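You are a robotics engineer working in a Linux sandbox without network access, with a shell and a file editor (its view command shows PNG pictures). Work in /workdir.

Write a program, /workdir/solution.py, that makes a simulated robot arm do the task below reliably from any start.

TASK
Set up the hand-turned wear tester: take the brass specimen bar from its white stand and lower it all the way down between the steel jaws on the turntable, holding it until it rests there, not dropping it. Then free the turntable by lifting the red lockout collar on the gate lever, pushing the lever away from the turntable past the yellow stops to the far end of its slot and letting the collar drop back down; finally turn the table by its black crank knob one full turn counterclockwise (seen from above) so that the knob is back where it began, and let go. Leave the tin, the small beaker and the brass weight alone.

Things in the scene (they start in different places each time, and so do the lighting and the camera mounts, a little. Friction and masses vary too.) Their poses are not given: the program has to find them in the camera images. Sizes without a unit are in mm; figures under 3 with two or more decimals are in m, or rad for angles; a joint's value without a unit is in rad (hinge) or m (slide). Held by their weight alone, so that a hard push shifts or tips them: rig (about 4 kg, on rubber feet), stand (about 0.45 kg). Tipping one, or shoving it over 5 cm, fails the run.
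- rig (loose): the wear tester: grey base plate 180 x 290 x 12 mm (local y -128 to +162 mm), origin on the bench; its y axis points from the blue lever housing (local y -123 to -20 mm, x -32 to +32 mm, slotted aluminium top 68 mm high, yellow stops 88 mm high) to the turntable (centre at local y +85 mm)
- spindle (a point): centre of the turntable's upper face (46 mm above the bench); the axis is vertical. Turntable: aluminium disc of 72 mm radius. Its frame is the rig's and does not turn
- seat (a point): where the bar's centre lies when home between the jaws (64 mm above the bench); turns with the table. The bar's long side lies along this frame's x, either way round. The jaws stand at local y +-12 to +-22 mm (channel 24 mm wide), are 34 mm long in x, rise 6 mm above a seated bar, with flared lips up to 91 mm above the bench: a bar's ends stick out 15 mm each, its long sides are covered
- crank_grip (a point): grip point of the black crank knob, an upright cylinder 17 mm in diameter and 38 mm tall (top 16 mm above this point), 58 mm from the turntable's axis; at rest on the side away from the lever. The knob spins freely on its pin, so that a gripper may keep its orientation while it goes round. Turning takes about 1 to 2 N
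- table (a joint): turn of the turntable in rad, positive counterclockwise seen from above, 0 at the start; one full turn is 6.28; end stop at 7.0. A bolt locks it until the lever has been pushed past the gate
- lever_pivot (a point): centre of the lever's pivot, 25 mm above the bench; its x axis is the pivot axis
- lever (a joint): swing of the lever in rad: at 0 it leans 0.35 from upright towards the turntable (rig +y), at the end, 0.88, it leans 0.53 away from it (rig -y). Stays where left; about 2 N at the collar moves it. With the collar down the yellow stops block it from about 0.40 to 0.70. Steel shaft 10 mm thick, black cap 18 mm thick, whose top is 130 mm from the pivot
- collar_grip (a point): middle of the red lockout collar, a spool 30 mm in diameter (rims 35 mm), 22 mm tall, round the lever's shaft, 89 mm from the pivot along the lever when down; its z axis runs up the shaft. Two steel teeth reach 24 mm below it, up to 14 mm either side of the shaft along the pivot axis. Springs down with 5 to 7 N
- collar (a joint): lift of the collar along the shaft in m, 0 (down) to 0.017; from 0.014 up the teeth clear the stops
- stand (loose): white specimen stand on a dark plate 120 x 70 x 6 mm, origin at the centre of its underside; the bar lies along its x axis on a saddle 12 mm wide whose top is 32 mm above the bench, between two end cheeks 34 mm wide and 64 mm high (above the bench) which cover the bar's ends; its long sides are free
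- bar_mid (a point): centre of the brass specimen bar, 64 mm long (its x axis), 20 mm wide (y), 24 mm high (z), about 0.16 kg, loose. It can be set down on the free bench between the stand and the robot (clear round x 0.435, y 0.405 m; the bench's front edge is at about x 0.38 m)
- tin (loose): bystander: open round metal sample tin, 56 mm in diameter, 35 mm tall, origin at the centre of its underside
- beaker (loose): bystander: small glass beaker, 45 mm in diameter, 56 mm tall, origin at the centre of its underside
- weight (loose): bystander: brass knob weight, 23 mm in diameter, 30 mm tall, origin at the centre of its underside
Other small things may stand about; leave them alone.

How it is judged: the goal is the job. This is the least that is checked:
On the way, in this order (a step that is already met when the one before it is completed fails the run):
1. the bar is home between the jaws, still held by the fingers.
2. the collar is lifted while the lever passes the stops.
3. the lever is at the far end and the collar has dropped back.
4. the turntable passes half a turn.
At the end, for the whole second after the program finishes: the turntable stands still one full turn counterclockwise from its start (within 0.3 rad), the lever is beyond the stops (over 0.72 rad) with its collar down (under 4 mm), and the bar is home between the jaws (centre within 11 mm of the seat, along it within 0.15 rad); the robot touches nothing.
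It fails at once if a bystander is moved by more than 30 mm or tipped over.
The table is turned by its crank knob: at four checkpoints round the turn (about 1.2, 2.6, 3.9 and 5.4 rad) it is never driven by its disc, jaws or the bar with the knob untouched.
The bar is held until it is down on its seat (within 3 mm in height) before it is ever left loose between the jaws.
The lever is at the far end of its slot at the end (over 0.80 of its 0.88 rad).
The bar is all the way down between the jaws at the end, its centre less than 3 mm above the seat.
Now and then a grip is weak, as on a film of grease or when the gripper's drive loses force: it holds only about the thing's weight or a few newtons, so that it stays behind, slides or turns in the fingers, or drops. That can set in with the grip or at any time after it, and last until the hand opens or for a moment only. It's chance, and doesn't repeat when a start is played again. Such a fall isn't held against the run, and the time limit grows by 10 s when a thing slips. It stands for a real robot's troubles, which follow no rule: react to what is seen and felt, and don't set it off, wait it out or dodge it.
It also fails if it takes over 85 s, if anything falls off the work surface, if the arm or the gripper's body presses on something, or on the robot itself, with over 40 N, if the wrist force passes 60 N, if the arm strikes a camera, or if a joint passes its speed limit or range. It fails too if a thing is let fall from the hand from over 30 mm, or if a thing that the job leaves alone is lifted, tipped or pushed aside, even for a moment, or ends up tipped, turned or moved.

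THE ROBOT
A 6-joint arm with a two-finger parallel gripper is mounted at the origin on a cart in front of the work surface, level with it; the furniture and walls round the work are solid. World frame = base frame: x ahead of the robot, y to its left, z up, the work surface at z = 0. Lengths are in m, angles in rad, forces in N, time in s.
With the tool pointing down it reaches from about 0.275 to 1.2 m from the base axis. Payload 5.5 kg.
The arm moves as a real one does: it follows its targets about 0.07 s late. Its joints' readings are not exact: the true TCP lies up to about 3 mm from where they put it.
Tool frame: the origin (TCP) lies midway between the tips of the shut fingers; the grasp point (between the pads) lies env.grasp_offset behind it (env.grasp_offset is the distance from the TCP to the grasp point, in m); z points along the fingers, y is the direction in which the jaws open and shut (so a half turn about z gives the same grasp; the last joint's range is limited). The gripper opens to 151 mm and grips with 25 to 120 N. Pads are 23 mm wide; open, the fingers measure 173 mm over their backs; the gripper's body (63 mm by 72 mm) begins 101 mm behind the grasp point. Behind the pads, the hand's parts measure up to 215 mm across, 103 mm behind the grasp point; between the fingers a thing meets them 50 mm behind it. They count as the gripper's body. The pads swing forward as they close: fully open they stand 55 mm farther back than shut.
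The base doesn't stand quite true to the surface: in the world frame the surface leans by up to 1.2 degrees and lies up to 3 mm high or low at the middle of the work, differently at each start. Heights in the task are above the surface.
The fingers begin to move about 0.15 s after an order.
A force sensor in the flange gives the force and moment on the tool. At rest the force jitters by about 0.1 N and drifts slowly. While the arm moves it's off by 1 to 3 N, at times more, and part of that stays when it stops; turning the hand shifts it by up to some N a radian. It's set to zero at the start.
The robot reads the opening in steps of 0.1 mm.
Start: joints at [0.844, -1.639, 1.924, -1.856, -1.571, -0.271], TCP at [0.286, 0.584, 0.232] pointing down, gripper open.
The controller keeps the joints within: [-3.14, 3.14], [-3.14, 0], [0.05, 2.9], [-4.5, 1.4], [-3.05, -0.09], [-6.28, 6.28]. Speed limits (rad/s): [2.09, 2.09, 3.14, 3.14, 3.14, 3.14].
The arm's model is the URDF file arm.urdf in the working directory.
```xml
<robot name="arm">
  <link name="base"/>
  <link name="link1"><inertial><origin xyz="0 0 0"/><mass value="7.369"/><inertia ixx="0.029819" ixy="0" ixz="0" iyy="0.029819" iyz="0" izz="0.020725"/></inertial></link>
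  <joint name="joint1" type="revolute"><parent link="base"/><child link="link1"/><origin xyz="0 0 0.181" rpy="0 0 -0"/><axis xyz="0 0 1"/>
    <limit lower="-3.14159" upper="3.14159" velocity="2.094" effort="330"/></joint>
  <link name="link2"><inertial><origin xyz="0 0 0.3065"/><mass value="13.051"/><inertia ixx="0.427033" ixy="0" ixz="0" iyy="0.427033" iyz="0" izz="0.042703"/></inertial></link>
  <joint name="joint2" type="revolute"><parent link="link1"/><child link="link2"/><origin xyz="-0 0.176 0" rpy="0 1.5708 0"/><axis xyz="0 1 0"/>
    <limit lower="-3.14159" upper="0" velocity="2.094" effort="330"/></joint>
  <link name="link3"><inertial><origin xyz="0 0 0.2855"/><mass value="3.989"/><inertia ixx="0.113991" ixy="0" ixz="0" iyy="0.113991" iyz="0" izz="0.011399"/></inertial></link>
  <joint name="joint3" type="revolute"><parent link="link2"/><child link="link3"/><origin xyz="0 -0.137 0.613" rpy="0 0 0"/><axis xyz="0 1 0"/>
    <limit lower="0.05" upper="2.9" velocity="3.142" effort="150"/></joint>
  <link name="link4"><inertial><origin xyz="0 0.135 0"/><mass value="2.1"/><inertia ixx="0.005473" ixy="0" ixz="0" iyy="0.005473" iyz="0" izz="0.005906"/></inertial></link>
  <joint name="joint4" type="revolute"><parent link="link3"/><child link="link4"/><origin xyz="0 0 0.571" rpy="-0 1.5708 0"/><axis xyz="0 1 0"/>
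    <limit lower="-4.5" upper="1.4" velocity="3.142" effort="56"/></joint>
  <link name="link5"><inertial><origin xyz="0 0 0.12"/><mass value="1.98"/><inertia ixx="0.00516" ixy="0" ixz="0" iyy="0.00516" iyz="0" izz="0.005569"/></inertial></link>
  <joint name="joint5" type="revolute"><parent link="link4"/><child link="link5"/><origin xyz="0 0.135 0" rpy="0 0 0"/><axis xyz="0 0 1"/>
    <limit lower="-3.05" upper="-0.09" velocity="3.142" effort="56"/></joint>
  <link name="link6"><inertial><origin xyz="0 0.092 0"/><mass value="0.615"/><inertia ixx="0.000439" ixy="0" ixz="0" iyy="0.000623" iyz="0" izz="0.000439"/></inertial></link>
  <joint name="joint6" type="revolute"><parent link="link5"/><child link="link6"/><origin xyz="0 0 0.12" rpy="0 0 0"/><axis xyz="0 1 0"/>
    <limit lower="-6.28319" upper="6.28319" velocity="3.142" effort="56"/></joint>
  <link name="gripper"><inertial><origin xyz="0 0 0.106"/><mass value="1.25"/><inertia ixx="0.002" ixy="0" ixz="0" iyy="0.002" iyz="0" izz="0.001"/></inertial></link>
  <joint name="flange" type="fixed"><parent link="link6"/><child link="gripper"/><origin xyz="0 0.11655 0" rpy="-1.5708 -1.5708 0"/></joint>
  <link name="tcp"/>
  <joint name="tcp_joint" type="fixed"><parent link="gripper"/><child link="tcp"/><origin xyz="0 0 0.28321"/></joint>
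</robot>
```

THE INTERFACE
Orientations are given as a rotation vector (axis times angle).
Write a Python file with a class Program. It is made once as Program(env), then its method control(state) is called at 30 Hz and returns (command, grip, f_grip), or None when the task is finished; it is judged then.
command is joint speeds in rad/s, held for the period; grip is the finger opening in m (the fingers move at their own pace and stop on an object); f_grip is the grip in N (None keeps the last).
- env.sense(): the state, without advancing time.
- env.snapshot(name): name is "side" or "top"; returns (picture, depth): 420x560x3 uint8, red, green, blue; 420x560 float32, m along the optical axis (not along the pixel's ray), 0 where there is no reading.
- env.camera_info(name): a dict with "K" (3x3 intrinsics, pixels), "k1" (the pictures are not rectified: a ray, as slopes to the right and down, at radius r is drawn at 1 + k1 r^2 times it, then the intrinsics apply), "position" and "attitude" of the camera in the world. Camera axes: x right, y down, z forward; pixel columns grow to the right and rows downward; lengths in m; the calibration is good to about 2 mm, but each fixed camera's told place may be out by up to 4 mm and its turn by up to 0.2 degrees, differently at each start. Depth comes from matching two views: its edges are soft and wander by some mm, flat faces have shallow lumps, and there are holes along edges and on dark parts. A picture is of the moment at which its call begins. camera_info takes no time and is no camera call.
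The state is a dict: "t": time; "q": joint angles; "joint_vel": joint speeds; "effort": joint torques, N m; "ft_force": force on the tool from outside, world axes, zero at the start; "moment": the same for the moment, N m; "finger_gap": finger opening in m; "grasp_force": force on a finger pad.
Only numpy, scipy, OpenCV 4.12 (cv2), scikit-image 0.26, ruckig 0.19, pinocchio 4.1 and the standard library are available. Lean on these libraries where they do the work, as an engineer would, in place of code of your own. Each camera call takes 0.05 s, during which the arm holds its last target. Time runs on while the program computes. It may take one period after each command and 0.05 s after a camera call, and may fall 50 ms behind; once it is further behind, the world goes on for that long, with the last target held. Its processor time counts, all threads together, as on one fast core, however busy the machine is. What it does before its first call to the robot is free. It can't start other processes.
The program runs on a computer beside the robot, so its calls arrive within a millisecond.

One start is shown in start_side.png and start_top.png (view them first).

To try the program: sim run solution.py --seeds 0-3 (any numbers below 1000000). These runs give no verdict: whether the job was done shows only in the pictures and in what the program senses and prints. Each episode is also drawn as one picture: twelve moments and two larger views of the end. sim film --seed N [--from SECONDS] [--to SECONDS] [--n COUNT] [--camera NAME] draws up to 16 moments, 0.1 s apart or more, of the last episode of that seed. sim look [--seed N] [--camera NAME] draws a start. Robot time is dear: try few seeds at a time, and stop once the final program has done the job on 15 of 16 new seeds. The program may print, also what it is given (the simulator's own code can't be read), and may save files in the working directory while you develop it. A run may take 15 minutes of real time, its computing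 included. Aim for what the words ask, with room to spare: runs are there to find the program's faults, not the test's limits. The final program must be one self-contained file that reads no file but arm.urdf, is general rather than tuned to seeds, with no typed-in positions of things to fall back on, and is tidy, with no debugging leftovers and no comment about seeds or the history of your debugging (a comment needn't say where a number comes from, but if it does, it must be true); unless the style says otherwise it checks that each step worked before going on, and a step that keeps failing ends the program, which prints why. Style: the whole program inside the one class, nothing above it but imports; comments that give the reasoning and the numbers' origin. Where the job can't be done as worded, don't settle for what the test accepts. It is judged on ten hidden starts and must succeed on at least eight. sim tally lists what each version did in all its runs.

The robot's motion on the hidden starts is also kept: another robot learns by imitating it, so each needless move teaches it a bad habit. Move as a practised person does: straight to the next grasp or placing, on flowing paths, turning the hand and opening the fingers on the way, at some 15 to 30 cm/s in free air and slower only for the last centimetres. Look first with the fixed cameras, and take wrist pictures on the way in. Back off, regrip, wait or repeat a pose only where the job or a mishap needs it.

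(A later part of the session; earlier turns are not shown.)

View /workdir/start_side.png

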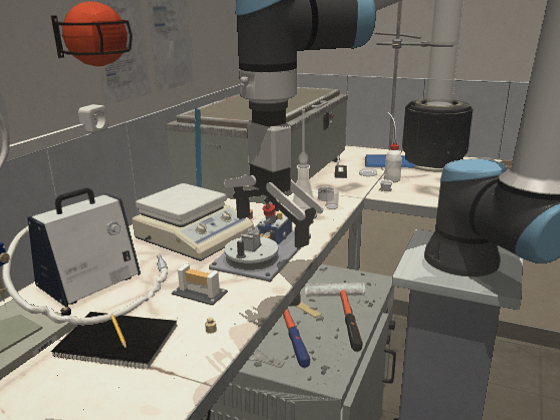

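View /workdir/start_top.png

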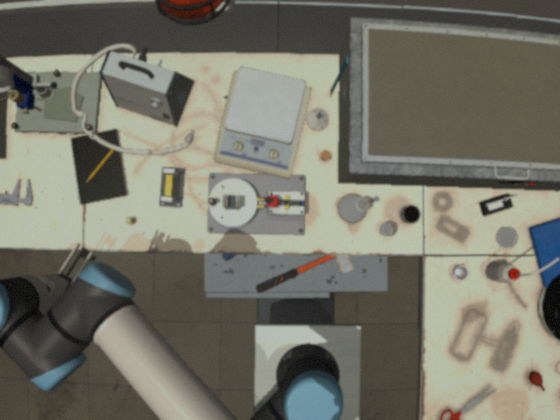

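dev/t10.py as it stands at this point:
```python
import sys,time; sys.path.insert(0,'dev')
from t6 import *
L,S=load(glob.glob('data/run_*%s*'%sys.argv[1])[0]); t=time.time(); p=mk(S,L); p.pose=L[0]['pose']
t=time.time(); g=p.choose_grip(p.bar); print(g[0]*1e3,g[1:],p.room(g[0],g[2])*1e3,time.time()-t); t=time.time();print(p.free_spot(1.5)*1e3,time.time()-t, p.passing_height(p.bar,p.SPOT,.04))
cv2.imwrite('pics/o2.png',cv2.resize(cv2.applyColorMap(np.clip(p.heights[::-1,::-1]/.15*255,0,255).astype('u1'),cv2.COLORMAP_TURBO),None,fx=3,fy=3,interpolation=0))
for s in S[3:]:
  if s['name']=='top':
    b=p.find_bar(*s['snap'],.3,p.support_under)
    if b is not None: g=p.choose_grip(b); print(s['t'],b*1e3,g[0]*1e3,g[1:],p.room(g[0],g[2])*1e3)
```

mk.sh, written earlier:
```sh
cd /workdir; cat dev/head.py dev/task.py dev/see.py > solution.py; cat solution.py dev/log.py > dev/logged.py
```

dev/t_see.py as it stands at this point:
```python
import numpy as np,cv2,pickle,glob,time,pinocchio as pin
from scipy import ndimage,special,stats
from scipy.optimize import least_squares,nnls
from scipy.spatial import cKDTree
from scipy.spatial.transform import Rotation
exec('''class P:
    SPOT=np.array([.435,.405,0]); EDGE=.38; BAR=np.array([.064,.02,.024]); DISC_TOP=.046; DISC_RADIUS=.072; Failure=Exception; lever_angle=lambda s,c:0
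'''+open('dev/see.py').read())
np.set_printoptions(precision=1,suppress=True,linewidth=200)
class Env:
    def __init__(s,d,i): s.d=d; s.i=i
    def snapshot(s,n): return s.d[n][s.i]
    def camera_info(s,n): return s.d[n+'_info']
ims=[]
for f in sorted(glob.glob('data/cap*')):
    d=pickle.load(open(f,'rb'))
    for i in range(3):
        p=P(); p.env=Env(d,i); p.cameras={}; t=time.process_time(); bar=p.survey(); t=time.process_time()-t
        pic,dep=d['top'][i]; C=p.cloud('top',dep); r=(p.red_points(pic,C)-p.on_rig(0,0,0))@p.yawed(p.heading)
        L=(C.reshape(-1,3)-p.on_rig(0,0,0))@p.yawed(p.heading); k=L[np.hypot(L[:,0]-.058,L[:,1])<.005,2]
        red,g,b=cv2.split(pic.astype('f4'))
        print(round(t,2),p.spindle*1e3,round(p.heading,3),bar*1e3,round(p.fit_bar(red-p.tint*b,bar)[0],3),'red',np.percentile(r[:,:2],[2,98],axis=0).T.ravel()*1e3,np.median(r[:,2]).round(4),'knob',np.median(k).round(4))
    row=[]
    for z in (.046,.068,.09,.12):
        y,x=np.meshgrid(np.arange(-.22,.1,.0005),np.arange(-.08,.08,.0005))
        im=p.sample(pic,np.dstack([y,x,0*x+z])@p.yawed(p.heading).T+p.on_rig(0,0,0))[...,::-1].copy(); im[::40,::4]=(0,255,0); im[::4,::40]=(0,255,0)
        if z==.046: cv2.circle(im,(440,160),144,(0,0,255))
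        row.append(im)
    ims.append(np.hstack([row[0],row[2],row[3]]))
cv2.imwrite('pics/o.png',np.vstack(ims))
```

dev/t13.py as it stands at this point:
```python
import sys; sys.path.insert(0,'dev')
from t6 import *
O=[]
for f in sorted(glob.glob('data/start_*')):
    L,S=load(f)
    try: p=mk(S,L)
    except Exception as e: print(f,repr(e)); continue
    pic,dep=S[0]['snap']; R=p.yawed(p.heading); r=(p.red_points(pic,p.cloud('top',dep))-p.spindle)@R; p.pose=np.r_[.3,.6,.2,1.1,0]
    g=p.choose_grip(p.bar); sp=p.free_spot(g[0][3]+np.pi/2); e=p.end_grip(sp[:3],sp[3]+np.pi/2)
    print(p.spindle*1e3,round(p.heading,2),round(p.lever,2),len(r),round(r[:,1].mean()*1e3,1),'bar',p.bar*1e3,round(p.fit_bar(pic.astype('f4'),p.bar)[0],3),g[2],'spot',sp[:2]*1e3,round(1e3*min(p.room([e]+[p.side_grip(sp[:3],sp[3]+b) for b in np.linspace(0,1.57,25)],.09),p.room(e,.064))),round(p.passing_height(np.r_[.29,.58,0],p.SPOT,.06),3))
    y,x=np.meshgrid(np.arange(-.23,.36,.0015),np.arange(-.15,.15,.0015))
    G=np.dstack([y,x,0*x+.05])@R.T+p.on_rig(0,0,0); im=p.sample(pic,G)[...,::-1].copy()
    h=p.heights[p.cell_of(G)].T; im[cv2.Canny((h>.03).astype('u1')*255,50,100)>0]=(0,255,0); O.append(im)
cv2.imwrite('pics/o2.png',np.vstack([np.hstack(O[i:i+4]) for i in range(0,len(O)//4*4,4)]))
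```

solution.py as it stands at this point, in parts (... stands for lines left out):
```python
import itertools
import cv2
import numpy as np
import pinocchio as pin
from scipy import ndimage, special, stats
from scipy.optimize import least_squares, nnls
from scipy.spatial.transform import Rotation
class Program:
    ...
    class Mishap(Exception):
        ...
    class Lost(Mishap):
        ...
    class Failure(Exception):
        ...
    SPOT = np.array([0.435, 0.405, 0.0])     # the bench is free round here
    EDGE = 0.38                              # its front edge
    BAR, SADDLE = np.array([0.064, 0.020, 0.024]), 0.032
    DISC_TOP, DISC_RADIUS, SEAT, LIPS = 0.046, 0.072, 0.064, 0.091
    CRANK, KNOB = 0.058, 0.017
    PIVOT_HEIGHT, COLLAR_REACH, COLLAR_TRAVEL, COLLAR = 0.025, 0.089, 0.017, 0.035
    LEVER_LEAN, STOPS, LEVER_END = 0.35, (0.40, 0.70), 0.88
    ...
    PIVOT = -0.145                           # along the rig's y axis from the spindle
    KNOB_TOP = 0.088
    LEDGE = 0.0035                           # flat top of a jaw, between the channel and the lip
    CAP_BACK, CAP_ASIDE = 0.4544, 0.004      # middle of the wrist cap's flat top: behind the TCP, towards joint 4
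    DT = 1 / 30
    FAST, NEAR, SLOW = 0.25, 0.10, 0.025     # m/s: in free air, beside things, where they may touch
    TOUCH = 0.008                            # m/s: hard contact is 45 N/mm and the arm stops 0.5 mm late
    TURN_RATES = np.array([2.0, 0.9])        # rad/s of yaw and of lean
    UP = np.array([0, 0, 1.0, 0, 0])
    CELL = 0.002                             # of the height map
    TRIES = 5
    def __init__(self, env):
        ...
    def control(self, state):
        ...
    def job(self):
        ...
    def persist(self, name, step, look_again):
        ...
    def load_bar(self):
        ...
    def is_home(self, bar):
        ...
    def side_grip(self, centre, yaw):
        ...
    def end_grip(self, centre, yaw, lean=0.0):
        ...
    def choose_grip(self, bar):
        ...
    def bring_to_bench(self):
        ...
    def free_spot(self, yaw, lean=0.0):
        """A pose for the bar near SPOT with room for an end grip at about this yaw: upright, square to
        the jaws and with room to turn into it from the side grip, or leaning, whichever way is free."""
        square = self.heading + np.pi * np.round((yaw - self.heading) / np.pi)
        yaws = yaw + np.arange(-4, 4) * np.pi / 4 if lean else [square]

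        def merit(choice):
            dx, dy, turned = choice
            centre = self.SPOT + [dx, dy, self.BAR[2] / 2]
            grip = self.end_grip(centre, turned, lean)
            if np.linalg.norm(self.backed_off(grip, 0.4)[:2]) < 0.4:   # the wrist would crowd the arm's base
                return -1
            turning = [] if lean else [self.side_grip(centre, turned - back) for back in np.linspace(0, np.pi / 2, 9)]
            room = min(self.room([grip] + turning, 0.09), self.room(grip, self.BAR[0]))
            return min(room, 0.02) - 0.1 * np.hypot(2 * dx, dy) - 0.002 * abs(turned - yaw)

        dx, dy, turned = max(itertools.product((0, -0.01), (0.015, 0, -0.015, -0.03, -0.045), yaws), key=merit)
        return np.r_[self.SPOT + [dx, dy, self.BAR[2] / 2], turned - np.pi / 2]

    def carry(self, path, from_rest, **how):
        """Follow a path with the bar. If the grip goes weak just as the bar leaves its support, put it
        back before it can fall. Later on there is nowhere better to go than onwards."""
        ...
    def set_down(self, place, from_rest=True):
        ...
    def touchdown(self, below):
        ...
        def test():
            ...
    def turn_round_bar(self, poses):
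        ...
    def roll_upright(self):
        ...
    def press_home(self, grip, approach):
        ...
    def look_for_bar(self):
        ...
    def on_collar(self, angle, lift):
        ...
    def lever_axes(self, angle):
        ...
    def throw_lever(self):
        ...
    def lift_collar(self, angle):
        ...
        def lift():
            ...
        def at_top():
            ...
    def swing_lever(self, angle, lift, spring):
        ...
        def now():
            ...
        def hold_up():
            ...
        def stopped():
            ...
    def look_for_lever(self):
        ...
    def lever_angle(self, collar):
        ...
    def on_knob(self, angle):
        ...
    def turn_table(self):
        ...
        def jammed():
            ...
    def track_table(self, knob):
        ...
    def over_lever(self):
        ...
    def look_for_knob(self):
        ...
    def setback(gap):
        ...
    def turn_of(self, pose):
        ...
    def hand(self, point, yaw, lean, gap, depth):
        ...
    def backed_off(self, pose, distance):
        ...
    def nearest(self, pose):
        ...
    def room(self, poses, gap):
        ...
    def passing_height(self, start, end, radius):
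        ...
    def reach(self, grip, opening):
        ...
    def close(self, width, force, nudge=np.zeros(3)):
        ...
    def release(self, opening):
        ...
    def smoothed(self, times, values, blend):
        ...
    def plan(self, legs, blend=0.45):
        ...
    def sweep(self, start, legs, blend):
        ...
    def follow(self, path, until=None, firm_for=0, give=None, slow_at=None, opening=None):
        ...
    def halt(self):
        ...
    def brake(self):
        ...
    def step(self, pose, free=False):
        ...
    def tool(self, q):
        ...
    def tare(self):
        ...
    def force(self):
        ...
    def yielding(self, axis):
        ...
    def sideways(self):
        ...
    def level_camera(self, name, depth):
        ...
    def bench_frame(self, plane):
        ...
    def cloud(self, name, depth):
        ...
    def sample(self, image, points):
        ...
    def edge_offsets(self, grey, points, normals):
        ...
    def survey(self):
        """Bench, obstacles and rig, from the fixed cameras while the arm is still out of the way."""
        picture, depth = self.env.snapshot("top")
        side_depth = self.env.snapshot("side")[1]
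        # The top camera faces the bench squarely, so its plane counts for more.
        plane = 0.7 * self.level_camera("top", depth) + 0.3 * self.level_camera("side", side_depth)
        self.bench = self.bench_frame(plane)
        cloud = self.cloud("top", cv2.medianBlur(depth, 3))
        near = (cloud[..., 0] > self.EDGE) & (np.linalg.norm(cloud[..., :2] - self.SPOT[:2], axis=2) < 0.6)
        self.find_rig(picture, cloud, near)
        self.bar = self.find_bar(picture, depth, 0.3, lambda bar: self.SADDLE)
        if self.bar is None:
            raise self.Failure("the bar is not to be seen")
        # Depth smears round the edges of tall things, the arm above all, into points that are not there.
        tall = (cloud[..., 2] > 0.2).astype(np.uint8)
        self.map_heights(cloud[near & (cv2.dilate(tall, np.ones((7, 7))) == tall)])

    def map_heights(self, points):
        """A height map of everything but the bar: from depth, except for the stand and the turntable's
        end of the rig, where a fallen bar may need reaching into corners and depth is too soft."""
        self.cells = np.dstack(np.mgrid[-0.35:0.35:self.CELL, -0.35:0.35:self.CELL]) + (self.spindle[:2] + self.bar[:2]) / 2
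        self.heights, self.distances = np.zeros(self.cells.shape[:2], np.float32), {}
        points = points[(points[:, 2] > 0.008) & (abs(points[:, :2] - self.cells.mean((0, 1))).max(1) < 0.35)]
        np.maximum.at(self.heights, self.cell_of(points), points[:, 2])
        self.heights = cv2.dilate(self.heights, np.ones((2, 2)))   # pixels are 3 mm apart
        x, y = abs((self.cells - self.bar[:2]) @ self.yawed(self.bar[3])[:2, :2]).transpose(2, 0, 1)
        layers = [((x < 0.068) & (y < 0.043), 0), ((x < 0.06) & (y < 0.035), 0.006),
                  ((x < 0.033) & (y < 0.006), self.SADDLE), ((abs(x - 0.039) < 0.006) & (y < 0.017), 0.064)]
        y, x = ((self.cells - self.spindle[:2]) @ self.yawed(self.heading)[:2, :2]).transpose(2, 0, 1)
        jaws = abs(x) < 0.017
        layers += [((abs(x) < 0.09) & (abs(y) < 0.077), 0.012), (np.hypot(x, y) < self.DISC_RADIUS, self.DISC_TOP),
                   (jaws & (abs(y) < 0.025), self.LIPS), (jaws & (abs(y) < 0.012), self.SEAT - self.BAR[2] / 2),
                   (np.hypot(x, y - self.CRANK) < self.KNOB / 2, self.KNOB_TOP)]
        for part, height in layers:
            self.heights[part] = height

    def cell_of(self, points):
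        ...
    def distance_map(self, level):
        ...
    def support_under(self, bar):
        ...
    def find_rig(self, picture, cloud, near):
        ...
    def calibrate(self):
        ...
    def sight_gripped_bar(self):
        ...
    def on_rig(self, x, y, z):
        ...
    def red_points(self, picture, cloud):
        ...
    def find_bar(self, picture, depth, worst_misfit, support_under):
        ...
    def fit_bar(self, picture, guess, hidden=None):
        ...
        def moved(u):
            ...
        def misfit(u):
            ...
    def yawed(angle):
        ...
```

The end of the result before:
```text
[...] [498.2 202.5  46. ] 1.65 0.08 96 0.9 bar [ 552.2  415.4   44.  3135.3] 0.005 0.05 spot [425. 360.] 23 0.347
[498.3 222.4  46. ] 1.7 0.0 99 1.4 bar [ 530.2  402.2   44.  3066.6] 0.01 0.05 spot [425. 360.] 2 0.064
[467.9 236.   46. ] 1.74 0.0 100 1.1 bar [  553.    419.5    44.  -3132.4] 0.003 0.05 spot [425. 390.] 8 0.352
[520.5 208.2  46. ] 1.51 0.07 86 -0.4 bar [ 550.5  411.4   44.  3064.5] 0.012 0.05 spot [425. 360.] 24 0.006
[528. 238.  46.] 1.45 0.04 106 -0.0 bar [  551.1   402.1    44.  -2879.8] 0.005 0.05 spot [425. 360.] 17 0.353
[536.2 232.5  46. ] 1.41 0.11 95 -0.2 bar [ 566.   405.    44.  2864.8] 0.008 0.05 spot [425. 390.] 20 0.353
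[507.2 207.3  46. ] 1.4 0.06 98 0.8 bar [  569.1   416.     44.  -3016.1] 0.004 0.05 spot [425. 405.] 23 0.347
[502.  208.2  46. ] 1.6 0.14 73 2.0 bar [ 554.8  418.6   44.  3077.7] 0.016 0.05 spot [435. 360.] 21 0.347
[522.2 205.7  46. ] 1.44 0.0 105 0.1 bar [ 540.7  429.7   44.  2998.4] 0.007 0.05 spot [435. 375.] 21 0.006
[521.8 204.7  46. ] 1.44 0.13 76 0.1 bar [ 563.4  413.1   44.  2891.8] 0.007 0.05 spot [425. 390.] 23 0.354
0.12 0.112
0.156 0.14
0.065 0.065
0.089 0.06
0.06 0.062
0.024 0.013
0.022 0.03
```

```bash
cd /workdir; python3 - <<'E'
exec(open('dev/ed.py').read())
s=open('dev/see.py').read()
s=cut(s,"        # Depth smears round","\n    def map_heights",'''        # The hand is no obstacle, nor are the false points that depth smears round its edges.
        hand = (cloud[..., 2] > 0.2) & (np.linalg.norm(cloud[..., :2] - self.tool(self.q).translation[:2], axis=2) < 0.16)
        self.map_heights(cloud[near & (cv2.dilate(hand.astype(np.uint8), np.ones((7, 7))) == 0)])
''')
open('dev/see.py','w').write(s)
t=open('dev/task.py').read()
t=sub(t,"        yaws = yaw + np.arange(-4, 4) * np.pi / 4 if lean else [square]\n","        best, turns = (yaw, np.arange(-4, 4) * np.pi / 4) if lean else (square, np.array([0, 0.3, -0.3]))\n")
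t=sub(t,"0.002 * abs(turned - yaw)","(0.002 if lean else 0.025) * abs(turned - best)")
t=sub(t,"-0.045), yaws)","-0.045), best + turns)")
t=sub(t,"upright, square to\n        the jaws and","upright, nearly square\n        to the jaws and")
open('dev/task.py','w').write(t)
u=open('dev/t13.py').read(); u=sub(u,"'spot',sp[:2]*1e3,","'spot',sp[:2]*1e3,round(sp[3]+1.571-p.heading,1),"); open('dev/t13.py','w').write(u)
E
sh dev/mk.sh; python3 dev/t13.py | sed 's/.*spot//'; python3 dev/t10.py 024693 | head -2; sim run dev/logged.py --seeds 100-123 --help >/dev/null; cat solution.py
```

```text
 [425. 405.] 0.0 25 0.0
 [425. 405.] 0.0 23 0.0
 [425. 390.] 0.0 21 0.0
 [435. 360.] 0.0 25 0.064
 [435. 360.] 0.0 26 0.006
 [425. 375.] 0.0 23 0.006
 [425. 420.] 0.0 13 0.006
 [425. 390.] -0.3 21 0.006
 [425. 360.] -0.3 21 0.006
 [425. 360.] 0.0 21 0.006
 [425. 420.] 0.0 22 0.0
 [425. 360.] 0.0 22 0.064
 [425. 375.] 0.0 15 0.064
 [425. 390.] 0.0 23 0.006
 [425. 360.] 0.0 23 0.006
 [425. 360.] 0.0 2 0.064
 [425. 390.] 0.0 8 0.006
 [425. 360.] 0.0 24 0.006
 [425. 360.] 0.0 17 0.006
 [425. 390.] 0.0 20 0.0
 [425. 405.] 0.0 23 0.0
 [435. 360.] 0.0 21 0.006
 [435. 375.] 0.0 21 0.006
 [425. 390.] 0.0 23 0.0
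[568.4 410.4  39.4 -92.7  -0. ] (np.float64(0.022), 0.05) 23.4958 0.025717496871948242
[425. 420.  12. 112.] 0.033820152282714844 0.06400000303983688
import itertools

import cv2
import numpy as np
import pinocchio as pin
from scipy import ndimage, special, stats
from scipy.optimize import least_squares, nnls
from scipy.spatial.transform import Rotation


class Program:
    """Loads the bar into the wear tester, throws the gate lever and cranks the table once round.

    The stand covers the bar's ends and the jaws cover its sides, so the bar is taken by its sides,
    set down on the bench and taken again by its ends. A picture of it in that second grip shows
    how far the camera and the arm disagree; the wrist force takes care of what error is left.

    Everything is planned in the bench frame: the world frame, tilted so that the bench is z = 0.
    A hand pose is (x, y, z, yaw, lean): the TCP, the direction of the tool's x axis, and how far the
    hand leans in that direction. The steps are generators that yield once per control period.
    """

    class Mishap(Exception):
        """A step went wrong, but the thing is still between the fingers: grip it afresh."""

    class Lost(Mishap):
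        """A step went wrong and the thing must be looked for."""

    class Failure(Exception):
        """The job cannot go on."""

    # Sizes from the task.
    SPOT = np.array([0.435, 0.405, 0.0])     # the bench is free round here
    EDGE = 0.38                              # its front edge
    BAR, SADDLE = np.array([0.064, 0.020, 0.024]), 0.032
    DISC_TOP, DISC_RADIUS, SEAT, LIPS = 0.046, 0.072, 0.064, 0.091
    CRANK, KNOB = 0.058, 0.017
    PIVOT_HEIGHT, COLLAR_REACH, COLLAR_TRAVEL, COLLAR = 0.025, 0.089, 0.017, 0.035
    LEVER_LEAN, STOPS, LEVER_END = 0.35, (0.40, 0.70), 0.88
    # Sizes that the task does not give, measured with the cameras and by touch.
    PIVOT = -0.145                           # along the rig's y axis from the spindle
    KNOB_TOP = 0.088
    LEDGE = 0.0035                           # flat top of a jaw, between the channel and the lip
    CAP_BACK, CAP_ASIDE = 0.4544, 0.004      # middle of the wrist cap's flat top: behind the TCP, towards joint 4

    DT = 1 / 30
    FAST, NEAR, SLOW = 0.25, 0.10, 0.025     # m/s: in free air, beside things, where they may touch
    TOUCH = 0.008                            # m/s: hard contact is 45 N/mm and the arm stops 0.5 mm late
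    TURN_RATES = np.array([2.0, 0.9])        # rad/s of yaw and of lean
    UP = np.array([0, 0, 1.0, 0, 0])
    CELL = 0.002                             # of the height map
    TRIES = 5

    def __init__(self, env):
        self.model = pin.buildModelFromUrdf("arm.urdf")
        self.data = self.model.createData()
        self.tcp = self.model.getFrameId("tcp")
        self.env = env
        self.state = env.sense()
        self.q = self.state["q"].copy()      # the joint target that the controller holds
        self.joint_speeds = np.zeros(6)
        self.opening, self.grip_force = self.state["finger_gap"], 25.0
        self.held = None                     # the gap at which something is gripped
        self.cameras = {}
        self.shift = np.zeros(3)             # from where the top camera sees a point to where the arm finds it
        # The force sensor has an offset that turns with the hand; it is fitted while the hand is free.
        self.first_turn = self.tool(self.q).rotation
        self.offset_terms, self.offset_sums = 0.3 * np.eye(3), np.zeros(3)
        self.reading, self.zero = np.zeros(3), np.zeros(3)
        self.calibrated = False
        self.ready = False                   # whether the bar is known to stand upright on the free bench
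        self.collar_offset = np.zeros(3)     # how far the hand had to give way to centre on the collar
        self.table = 0.0
        self.wary = False                    # whether this step has had a mishap
        self.steps = self.job()

    def control(self, state):
        self.state = state
        try:
            next(self.steps)
        except StopIteration:
            return None
        except (self.Failure, self.Mishap) as failure:
            print(f"Stopped at {state['t']:.1f} s: {failure}.")
            return None
        return self.joint_speeds, self.opening, self.grip_force

    def job(self):
        self.survey()
        tool = self.bench.actInv(self.tool(self.q))
        self.pose = np.r_[tool.translation, np.arctan2(tool.rotation[1, 0], tool.rotation[0, 0]), 0]
        self.home, self.velocity = self.pose.copy(), np.zeros(5)
        yield from self.persist("loading the bar", self.load_bar, self.look_for_bar)
        yield from self.persist("throwing the lever", self.throw_lever, self.look_for_lever)
        yield from self.persist("turning the table", self.turn_table, self.look_for_knob)
        print(f"Done in {self.state['t']:.1f} s.")

    def persist(self, name, step, look_again):
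        """Do a step; after a mishap, let go and go on from how things now lie."""
        self.wary = False
        for tries_left in reversed(range(self.TRIES)):
            try:
                return (yield from step())
            except self.Mishap as mishap:
                print(f"{self.state['t']:.1f} s, {name}: {mishap}.")
                self.wary = True
                if self.held:
                    yield from self.release(max(self.held + 0.022, 0.04))
                if not tries_left:
                    raise self.Failure(f"{name} failed {self.TRIES} times, last because {mishap}")
                if isinstance(mishap, self.Lost):
                    yield from look_again()

    # ------------------------------------------------------------------ the bar

    def load_bar(self):
        seat = self.on_rig(0, 0, self.SEAT)
        if self.is_home(self.bar):           # it has slipped into the jaws: take hold and press it down
            yield from self.reach(self.end_grip(seat, self.heading), 0.1)
            yield from self.close(self.BAR[0], 40)
            yield from self.press_home(self.pose.copy(), [])
            return
        centred = False                      # whether the fingers, not the camera, have put the bar where it is
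        if self.ready:
            yield from self.reach(self.end_grip(self.bar[:3], self.bar[3] + np.pi / 2), 0.09)
        else:
            width = yield from self.bring_to_bench()
            if width > self.BAR[0] / 2:      # fetched by its ends, which tells nothing of how it lies
                width = yield from self.bring_to_bench()
            centred = width < self.BAR[1:].mean()
            if not centred:                  # a fall has left it on its side, too wide for the jaws
                yield from self.roll_upright()
            self.ready = True
            yield from self.turn_round_bar([self.end_grip(self.bar[:3], self.bar[3] + np.pi / 2)])
        yield from self.close(self.BAR[0], 40)
        # Once both grips have centred the bar on the hand, any offset seen between them is the camera's
        # error. Otherwise it may be the bar's own, which matters only on the way into the jaws.
        off = self.sight_gripped_bar()
        if centred:
            # Shadows blur where the bar ends, so along it the wrist cap's estimate keeps half its weight.
            along = self.yawed(self.bar[3])[:, 0]
            off -= 0.5 * (off @ along) * along
            self.shift, self.bar[:3], off = self.shift - off, self.bar[:3] + off, 0
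        grip = self.nearest(self.end_grip(seat - off, self.heading))
        mouth = grip + (self.LIPS - self.SEAT + self.BAR[2] / 2) * self.UP   # underside level with the lips
        above = mouth + 0.028 * self.UP
        # It climbs on the way, and is at full height before it comes over the knob.
        lifted = self.pose + 0.25 * (above - self.pose)
        lifted[2] = above[2]
        yield from self.press_home(grip, [(lifted, self.FAST), (above, self.FAST), (mouth + 0.003 * self.UP, self.NEAR)])

    def is_home(self, bar):
        return (np.linalg.norm(bar[:2] - self.spindle[:2]) < 0.013 and abs(bar[2] - self.SEAT) < 0.01
                and abs(np.cos(bar[3] - self.heading)) < 0.2)

    def side_grip(self, centre, yaw):
        """Fingertips 8 mm above the bar's underside, so that it meets the bench before they do."""
        return self.hand(centre, yaw, 0, self.BAR[1], 0.004)

    def end_grip(self, centre, yaw, lean=0.0):
        """Fingertips 6 mm above the bar's underside; a leaning pad's corner hangs lower than its middle."""
        return self.hand(centre, yaw, lean, self.BAR[0], 0.006 - 0.008 * abs(np.tan(lean)))

    def choose_grip(self, bar):
        """(pose, width, opening): by the sides at the middle, unless a fall has left that blocked."""
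        along, across = self.yawed(bar[3]).T[:2]
        # Each choice comes with a handicap, in metres of room, for being a poorer grip.
        choices = [(self.side_grip(bar[:3] + s * along, bar[3]), self.BAR[1:].mean(), opening, 0.1 * abs(s) + narrow)
                   for s in (0, 0.012, -0.012, 0.022, -0.022) for opening, narrow in ((0.05, 0), (0.034, 0.002))]
        choices += [(self.end_grip(bar[:3] + s * across, bar[3] + np.pi / 2), self.BAR[0], 0.076, 0.002 + 0.3 * abs(s))
                    for s in (0, 0.006, -0.006, 0.011, -0.011, 0.015, -0.015)]
        choices += [(pose + 0.006 * self.UP, *rest, handicap + 0.002) for pose, *rest, handicap in choices]
        pose, width, opening, _ = max(choices, key=lambda c: min(self.room(c[0], c[2]), 0.0055) - c[3])
        if self.room(pose, opening) < -0.003:
            raise self.Failure("the bar lies where the fingers cannot get round it")
        return self.nearest(pose), width, opening

    def bring_to_bench(self):
        """Fetch the bar and set it down on the free bench. Returns the width gripped."""
        grip, width, opening = self.choose_grip(self.bar)
        yield from self.reach(grip, opening)
        by_ends = width > self.BAR[0] / 2
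        width = yield from self.close(width, 25, nudge=self.calibrate())
        # Where the hand is on the bar; along the tool's y axis the grip has centred it.
        x, _, z = (self.pose[:3] - self.shift - self.bar[:3]) @ self.yawed(grip[3])
        spot = self.free_spot(grip[3] if by_ends else grip[3] + np.pi / 2)
        yaw = spot[3] + np.pi / 2 if by_ends else spot[3]
        yield from self.set_down(np.r_[spot[:3] + self.shift + self.yawed(yaw) @ [x, 0, z], yaw, 0])
        self.bar = spot
        return width

    def free_spot(self, yaw, lean=0.0):
        """A pose for the bar near SPOT with room for an end grip at about this yaw: upright, nearly square
        to the jaws and with room to turn into it from the side grip, or leaning, whichever way is free."""
        square = self.heading + np.pi * np.round((yaw - self.heading) / np.pi)
        best, turns = (yaw, np.arange(-4, 4) * np.pi / 4) if lean else (square, np.array([0, 0.3, -0.3]))

        def merit(choice):
            dx, dy, turned = choice
            centre = self.SPOT + [dx, dy, self.BAR[2] / 2]
            grip = self.end_grip(centre, turned, lean)
            if np.linalg.norm(self.backed_off(grip, 0.4)[:2]) < 0.4:   # the wrist would crowd the arm's base
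                return -1
            turning = [] if lean else [self.side_grip(centre, turned - back) for back in np.linspace(0, np.pi / 2, 9)]
            room = min(self.room([grip] + turning, 0.09), self.room(grip, self.BAR[0]))
            return min(room, 0.02) - 0.1 * np.hypot(2 * dx, dy) - (0.002 if lean else 0.025) * abs(turned - best)

        dx, dy, turned = max(itertools.product((0, -0.01), (0.015, 0, -0.015, -0.03, -0.045), best + turns), key=merit)
        return np.r_[self.SPOT + [dx, dy, self.BAR[2] / 2], turned - np.pi / 2]

    def carry(self, path, from_rest, **how):
        """Follow a path with the bar. If the grip goes weak just as the bar leaves its support, put it
        back before it can fall. Later on there is nowhere better to go than onwards."""
        start = self.pose.copy()
        try:
            return (yield from self.follow(path, firm_for=0.015 if from_rest else 0, **how))
        except self.Lost:
            raise
        except self.Mishap:
            yield from self.follow(self.plan([(start, 0.018)], 0.2), until=self.touchdown(np.inf))
            raise

    def set_down(self, place, from_rest=True):
        """Carry the bar to this hand pose on the bench, feel it touch and let go."""
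        for attempt in range(self.TRIES):
            lifted, above = self.pose.copy(), place.copy()
            lifted[2] = above[2] = max(place[2] + self.passing_height(self.pose, place, 0.04) + 0.02,
                                       self.pose[2] + 0.025)
            # The last 15 mm are slow because a bar that has slid in the fingers lands early.
            path = self.plan([(lifted, 0.15), (above, self.FAST), (place + 0.018 * self.UP, 0.15),
                              (place + 0.002 * self.UP, self.SLOW), (place - 0.008 * self.UP, self.TOUCH)])
            landed = yield from self.carry(path, from_rest and not attempt, until=self.touchdown(place[2] + 0.022))
            if self.pose[2] < place[2] + 0.025:   # any higher it has brushed something: go over that
                yield from self.release(0.09)
                if not landed:
                    raise self.Lost("the bar was not felt to touch the bench")
                return
        raise self.Failure("the way to the free bench is blocked")

    def touchdown(self, below):
        """A test for follow: is the bar resting on something? The force is counted from when the
        TCP comes down past this height. A lip of the jaws does not count: it pushes sideways too."""
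        def test():
            force = self.force()
            if self.pose[2] >= below and np.linalg.norm(force) < 8:
                self.tare()
            elif self.velocity[2] <= 0 and self.velocity.any():
                return force[2] > 4 + 1.2 * np.hypot(*force[:2]) or force[2] > 22
            return False
        return test

    def turn_round_bar(self, poses):
        """Opened to 90 mm and centred on the bar, the fingers clear its corners, so the hand need not
        rise. It sinks only towards the end of the turn, which keeps the knuckles above the stand."""
        centred = np.r_[poses[0][:2], self.pose[2:]]
< truncated lines 282-700 >
        """Fit the bench in this camera's own depth and put the camera in the bench frame, which
        cancels its height and tilt errors. Returns the plane (slope x, slope y, height at SPOT)."""
        info = self.env.camera_info(name)
        lens = np.array([info["k1"], 0, 0, 0.0])
        pixels = np.indices(depth.shape)[::-1].reshape(2, -1).T.astype(np.float32)
        slopes = cv2.undistortPoints(pixels[:, None], info["K"], lens).reshape(*depth.shape, 2)
        rays = np.dstack([slopes, np.ones_like(depth)])
        turn = Rotation.from_rotvec(info["attitude"]).as_matrix()
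        p = (rays * depth[..., None])[::2, ::2].reshape(-1, 3) @ turn.T + info["position"] - self.SPOT
        p = p[(p[:, 0] > -0.035) & (p[:, 0] < 0.45) & (abs(p[:, 1] + 0.15) < 0.55) & (abs(p[:, 2]) < 0.025)]
        terms, flat = np.c_[p[:, :2], np.ones(len(p))], np.ones(len(p), bool)
        for band in (0.012, 0.008, 0.006, 0.005, 0.005):   # sheds the things that lie on the bench
            plane = np.linalg.lstsq(terms[flat], p[flat, 2], rcond=None)[0]
            flat = abs(terms @ plane - p[:, 2]) < band
        to_bench = self.bench_frame(plane).inverse()
        turn = to_bench.rotation @ turn
        self.cameras[name] = dict(K=info["K"], lens=lens, turn=turn, at=to_bench.act(info["position"]),
                                  rays=(rays.reshape(-1, 3) @ turn.T).reshape(rays.shape).astype(np.float32))
        return plane

    def bench_frame(self, plane):
        turn = pin.exp3(np.array([plane[1], -plane[0], 0]))
        return pin.SE3(turn, self.SPOT + [0, 0, plane[2]] - turn @ self.SPOT)

    def cloud(self, name, depth):
        """The bench-frame point of each pixel; holes are put far below the bench."""
        camera = self.cameras[name]
        return camera["rays"] * np.where(depth > 0, depth, 9)[..., None] + camera["at"].astype(np.float32)

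    def sample(self, image, points):
        """What an image from the top camera shows at these bench-frame points."""
        camera = self.cameras["top"]
        c = (points - camera["at"]) @ camera["turn"]
        slope = c[..., :2] / c[..., 2:]
        slope = slope * (1 + camera["lens"][0] * (slope ** 2).sum(-1, keepdims=True))
        pixel = slope * np.diag(camera["K"])[:2] + camera["K"][:2, 2]
        return cv2.remap(image, pixel.astype(np.float32), None, cv2.INTER_CUBIC)

    def edge_offsets(self, grey, points, normals):
        """How far along each normal (within 8 mm) the sharpest step in brightness lies."""
        steps = np.linspace(-0.008, 0.008, 65)
        profile = self.sample(grey, points[:, None] + steps[:, None] * normals[:, None])
        return steps[abs(ndimage.gaussian_filter1d(profile, 4, order=1, mode="nearest")).argmax(1)]

    def survey(self):
        """Bench, obstacles and rig, from the fixed cameras while the arm is still out of the way."""
        picture, depth = self.env.snapshot("top")
        side_depth = self.env.snapshot("side")[1]
        # The top camera faces the bench squarely, so its plane counts for more.
        plane = 0.7 * self.level_camera("top", depth) + 0.3 * self.level_camera("side", side_depth)
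        self.bench = self.bench_frame(plane)
        cloud = self.cloud("top", cv2.medianBlur(depth, 3))
        near = (cloud[..., 0] > self.EDGE) & (np.linalg.norm(cloud[..., :2] - self.SPOT[:2], axis=2) < 0.6)
        self.find_rig(picture, cloud, near)
        self.bar = self.find_bar(picture, depth, 0.3, lambda bar: self.SADDLE)
        if self.bar is None:
            raise self.Failure("the bar is not to be seen")
        # The hand is no obstacle, nor are the false points that depth smears round its edges.
        hand = (cloud[..., 2] > 0.2) & (np.linalg.norm(cloud[..., :2] - self.tool(self.q).translation[:2], axis=2) < 0.16)
        self.map_heights(cloud[near & (cv2.dilate(hand.astype(np.uint8), np.ones((7, 7))) == 0)])

    def map_heights(self, points):
        """A height map of everything but the bar: from depth, except for the stand and the turntable's
        end of the rig, where a fallen bar may need reaching into corners and depth is too soft."""
        self.cells = np.dstack(np.mgrid[-0.35:0.35:self.CELL, -0.35:0.35:self.CELL]) + (self.spindle[:2] + self.bar[:2]) / 2
        self.heights, self.distances = np.zeros(self.cells.shape[:2], np.float32), {}
        points = points[(points[:, 2] > 0.008) & (abs(points[:, :2] - self.cells.mean((0, 1))).max(1) < 0.35)]
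        np.maximum.at(self.heights, self.cell_of(points), points[:, 2])
        self.heights = cv2.dilate(self.heights, np.ones((2, 2)))   # pixels are 3 mm apart
        x, y = abs((self.cells - self.bar[:2]) @ self.yawed(self.bar[3])[:2, :2]).transpose(2, 0, 1)
        layers = [((x < 0.068) & (y < 0.043), 0), ((x < 0.06) & (y < 0.035), 0.006),
                  ((x < 0.033) & (y < 0.006), self.SADDLE), ((abs(x - 0.039) < 0.006) & (y < 0.017), 0.064)]
        y, x = ((self.cells - self.spindle[:2]) @ self.yawed(self.heading)[:2, :2]).transpose(2, 0, 1)
        jaws = abs(x) < 0.017
        layers += [((abs(x) < 0.09) & (abs(y) < 0.077), 0.012), (np.hypot(x, y) < self.DISC_RADIUS, self.DISC_TOP),
                   (jaws & (abs(y) < 0.025), self.LIPS), (jaws & (abs(y) < 0.012), self.SEAT - self.BAR[2] / 2),
                   (np.hypot(x, y - self.CRANK) < self.KNOB / 2, self.KNOB_TOP)]
        for part, height in layers:
            self.heights[part] = height

    def cell_of(self, points):
        index = np.rint((points[..., :2] - self.cells[0, 0]) / self.CELL).astype(int)
        return tuple(np.clip(index, 0, len(self.cells) - 1).T)

    def distance_map(self, level):
        """Distance to whatever stands higher than `level` cells; negative inside it."""
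        if level not in self.distances:
            solid = (self.heights > level * self.CELL).astype(np.uint8)
            outside, inside = (cv2.distanceTransform(part, cv2.DIST_L2, 3) for part in (1 - solid, solid))
            self.distances[level] = (outside - inside) * self.CELL
        return self.distances[level]

    def support_under(self, bar):
        line = bar[:3] + np.linspace(-0.024, 0.024, 9)[:, None] * self.yawed(bar[3])[:, 0]
        return self.heights[self.cell_of(line)].max()

    def find_rig(self, picture, cloud, near):
        """Sets spindle (the disc's centre) and heading (the direction of the rig's y axis)."""
        # Roughly: the place where a disc of the turntable's size is filled at its height.
        cell = 0.004
        level = cloud[near & (abs(cloud[..., 2] - self.DISC_TOP) < 0.007)]
        corner = level[:, :2].min(0)
        index = np.rint((level[:, :2] - corner) / cell).astype(int)
        filled = np.zeros(index.max(0) + 1, np.float32)
        filled[tuple(index.T)] = 1
        r = np.hypot(*np.mgrid[-24:25, -24:25]) * cell
        inside, outside = r < self.DISC_RADIUS, (r > self.DISC_RADIUS) & (r < self.DISC_RADIUS + 0.02)
        score = cv2.filter2D(filled, -1, inside / inside.sum() - outside / outside.sum(),
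                             borderType=cv2.BORDER_CONSTANT)
        if score.max() < 0.5:
            raise self.Failure("the turntable is not to be seen")
        centre = np.r_[corner + cell * np.array(np.unravel_index(score.argmax(), score.shape)), self.DISC_TOP]
        # Exactly: its rim in the picture, where edges do not wander as they do in depth.
        grey = picture.mean(2, dtype=np.float32)
        angles = np.linspace(0, 2 * np.pi, 120, endpoint=False)
        normals = np.c_[np.cos(angles), np.sin(angles), 0 * angles]
        for _ in range(2):
            off = self.edge_offsets(grey, centre + self.DISC_RADIUS * normals, normals)
            centre[:2] += least_squares(lambda u: normals[:, :2] @ u[:2] + u[2] - off, np.zeros(3),
                                        loss="cauchy", f_scale=0.0005).x[:2]
        self.spindle = centre
        collar = self.red_points(picture, cloud)
        if len(collar) < 20:
            raise self.Failure("the red collar is not to be seen")
        away = centre - collar.mean(0)
        self.heading = np.arctan2(away[1], away[0])
        # The plate's long edges refine that. Only their slope is used: shadows shift them sideways.
        along, slopes = np.linspace(-0.195, 0.06, 40), []
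        for side in (-1, 1):
            edge = np.array([self.on_rig(0.09 * side, y, 0.012) for y in along])
            off = self.edge_offsets(grey, edge, np.tile(self.yawed(self.heading)[:, 1], (len(edge), 1)))
            slopes.append(stats.siegelslopes(off, along)[0])
        self.heading += np.median(slopes + [0.0])
        self.lever = self.lever_angle(collar)

    def calibrate(self):
        """Compare where the top camera sees the wrist's blue cap with where the joints put it. Done
        once, with the hand upright and still; good to about 2 mm. Returns the change in `shift`."""
        if self.calibrated:
            return np.zeros(3)
        self.calibrated = True
        picture, depth = self.env.snapshot("top")
        tool = self.tool(self.state["q"])
        outwards = self.data.oMi[5].rotation[:, 2]
        cap = self.bench.actInv(tool.translation - self.CAP_BACK * tool.rotation[:, 2] - self.CAP_ASIDE * outwards)
        x, y = np.mgrid[-0.06:0.0605:0.001, -0.06:0.0605:0.001]
        grid, middle = cap + np.dstack([x, y, 0 * x]), np.hypot(x, y) < 0.025
        grid[..., 2] = np.median(self.sample(self.cloud("top", depth)[..., 2].copy(), grid)[middle])
        colours = self.sample(picture.astype(np.float32), grid)
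        blue = np.median(colours[middle], axis=0)
        # Only the flat top is evenly lit; the cap's skirt is lopsided and must be left out.
        patches = ndimage.label(np.linalg.norm(colours - blue, axis=2) < 0.09 * np.linalg.norm(blue))[0]
        top = ndimage.binary_fill_holes(patches == np.bincount(patches[middle]).argmax())
        shift = cap - grid[top].mean(0)
        if np.linalg.norm(shift) < 0.016 and 35 < np.sqrt(top.sum() / np.pi) < 43:   # its radius is 39 mm
            self.shift = shift
        else:
            print("The wrist cap is not seen clearly; going on without it.")
        return self.shift.copy()

    def sight_gripped_bar(self):
        """How far from the hand's axis the top camera sees the bar that is held by its ends."""
        picture = self.env.snapshot("top")[0].astype(np.float32)
        expected = np.r_[self.pose[:2] - self.shift[:2], self.BAR[2] / 2, self.pose[3] + np.pi / 2]
        bar = expected
        for hidden in (-0.004, 0.004, 0.005):   # the hand's edge, from the bar's middle; narrowed as the fit settles
            misfit, bar = self.fit_bar(picture, bar, hidden)
        off = (bar - expected)[:3]
        if misfit > 0.15 or np.linalg.norm(off) > 0.011:
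            print("The bar is not seen clearly in the grip; relying on the lips to guide it.")
            return np.zeros(3)
        return off

    def on_rig(self, x, y, z):
        """A point given along the rig's axes from the spindle, and by its height above the bench."""
        return self.yawed(self.heading) @ [y, -x, z] + self.spindle * [1, 1, 0]

    def red_points(self, picture, cloud):
        """The collar: the only red thing at its height this near the spindle."""
        p = cloud[picture[..., 0] > 1.6 * picture[..., 1:].max(2) + 10]
        return p[(abs(p[:, 2] - 0.12) < 0.045) & (np.linalg.norm(p[:, :2] - self.spindle[:2], axis=1) < 0.24)]

    def find_bar(self, picture, depth, worst_misfit, support_under):
        """The bar's (x, y, z, yaw) in a top picture, or None."""
        picture, cloud = picture.astype(np.float32), self.cloud("top", depth)
        red, green, blue = cv2.split(picture)
        mask = (red > 1.8 * blue + 10) & (green > 0.55 * red) & (cloud[..., 2] > 0.008) & (cloud[..., 2] < 0.13)
        count, labels, boxes, _ = cv2.connectedComponentsWithStats(cv2.dilate(mask.astype(np.uint8), None))
        fits = [(worst_misfit, None)]
        for label in range(1, count):
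            if not 120 < boxes[label, cv2.CC_STAT_AREA] < 700:   # the bar's top covers about 170 pixels
                continue
            p = cloud[mask & (labels == label)]
            spread, axes = np.linalg.eigh(np.cov(p[:, :2].T))
            if spread[1] < 0.012 ** 2 or np.linalg.norm(p.mean(0) - self.SPOT) > 0.5:
                continue
            bar = np.r_[p[:, :2].mean(0), np.percentile(p[:, 2], 70) - self.BAR[2] / 2, np.arctan2(axes[1, 1], axes[0, 1])]
            # Depth is only good to a few mm: unless it says otherwise, the bar lies flat on what is under it.
            flat = support_under(bar) + self.BAR[2] / 2
            bar[2] = flat if abs(bar[2] - flat) < 0.008 else max(bar[2], self.BAR[2] / 2)
            fits.append(self.fit_bar(picture, bar))
        return min(fits, key=lambda fit: fit[0])[1]

    def fit_bar(self, picture, guess, hidden=None):
        """Fit the blurred outline of the bar's top face, and of the darker side that the camera also
        sees, to the picture. Returns (the share left unexplained, the pose). When the bar is gripped
        its yaw is known, and only the strip more than `hidden` towards the camera is used."""
        gripped, top = hidden is not None, guess[:3] + [0, 0, self.BAR[2] / 2]
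        sight = self.cameras["top"]["at"] - top
        foot = sight * [1, 1, 0] / sight[2] * self.BAR[2]   # where the underside appears, at the top's level
        towards = np.copysign(1, foot @ self.yawed(guess[3])[:, 1])
        x, y = np.meshgrid(np.arange(-0.048, 0.049, 0.002), towards * np.arange(hidden or -0.028, 0.031, 0.002))
        grid = np.dstack([x, y, 0 * x]) @ self.yawed(guess[3]).T
        red, _, blue = self.sample(picture, top + grid).reshape(-1, 3).T
        # Yellowness, balanced on the surroundings so that anything white, grey or black gives zero.
        tint = np.median(red / (abs(blue) + 1))
        seen, grid = np.maximum(red - min(tint, 1.5) * blue, 0), grid.reshape(-1, 3)

        def moved(u):
            return np.r_[u[:2], 0, 0 if gripped else u[2]]

        def misfit(u):
            faces = []
            for part in (0, 0.5, 1):
                p = (grid - moved(u)[:3] - part * foot) @ self.yawed(guess[3] + moved(u)[3])
                faces.append(special.ndtr((self.BAR[:2] / 2 - abs(p[:, :2])) / 0.0025).prod(1))   # 2.5 mm of blur
            # The side may be anything from black to half as bright as the top.
            basis = np.c_[faces[0], faces[0] + np.max(faces, 0)]
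            return basis @ nnls(basis, seen)[0] - seen

        limits = np.array([0.006, 0.006] if gripped else [0.008, 0.008, 0.3])
        fit = least_squares(misfit, 0.01 * limits, bounds=(-limits, limits), x_scale=limits, max_nfev=15, ftol=1e-3)
        return (2 * fit.cost + 1e3) / (seen @ seen + 1e3), guess + moved(fit.x)   # the constant rejects a blank

    @staticmethod
    def yawed(angle):
        c, s = np.cos(angle), np.sin(angle)
        return np.array([[c, -s, 0], [s, c, 0], [0, 0, 1]])
```

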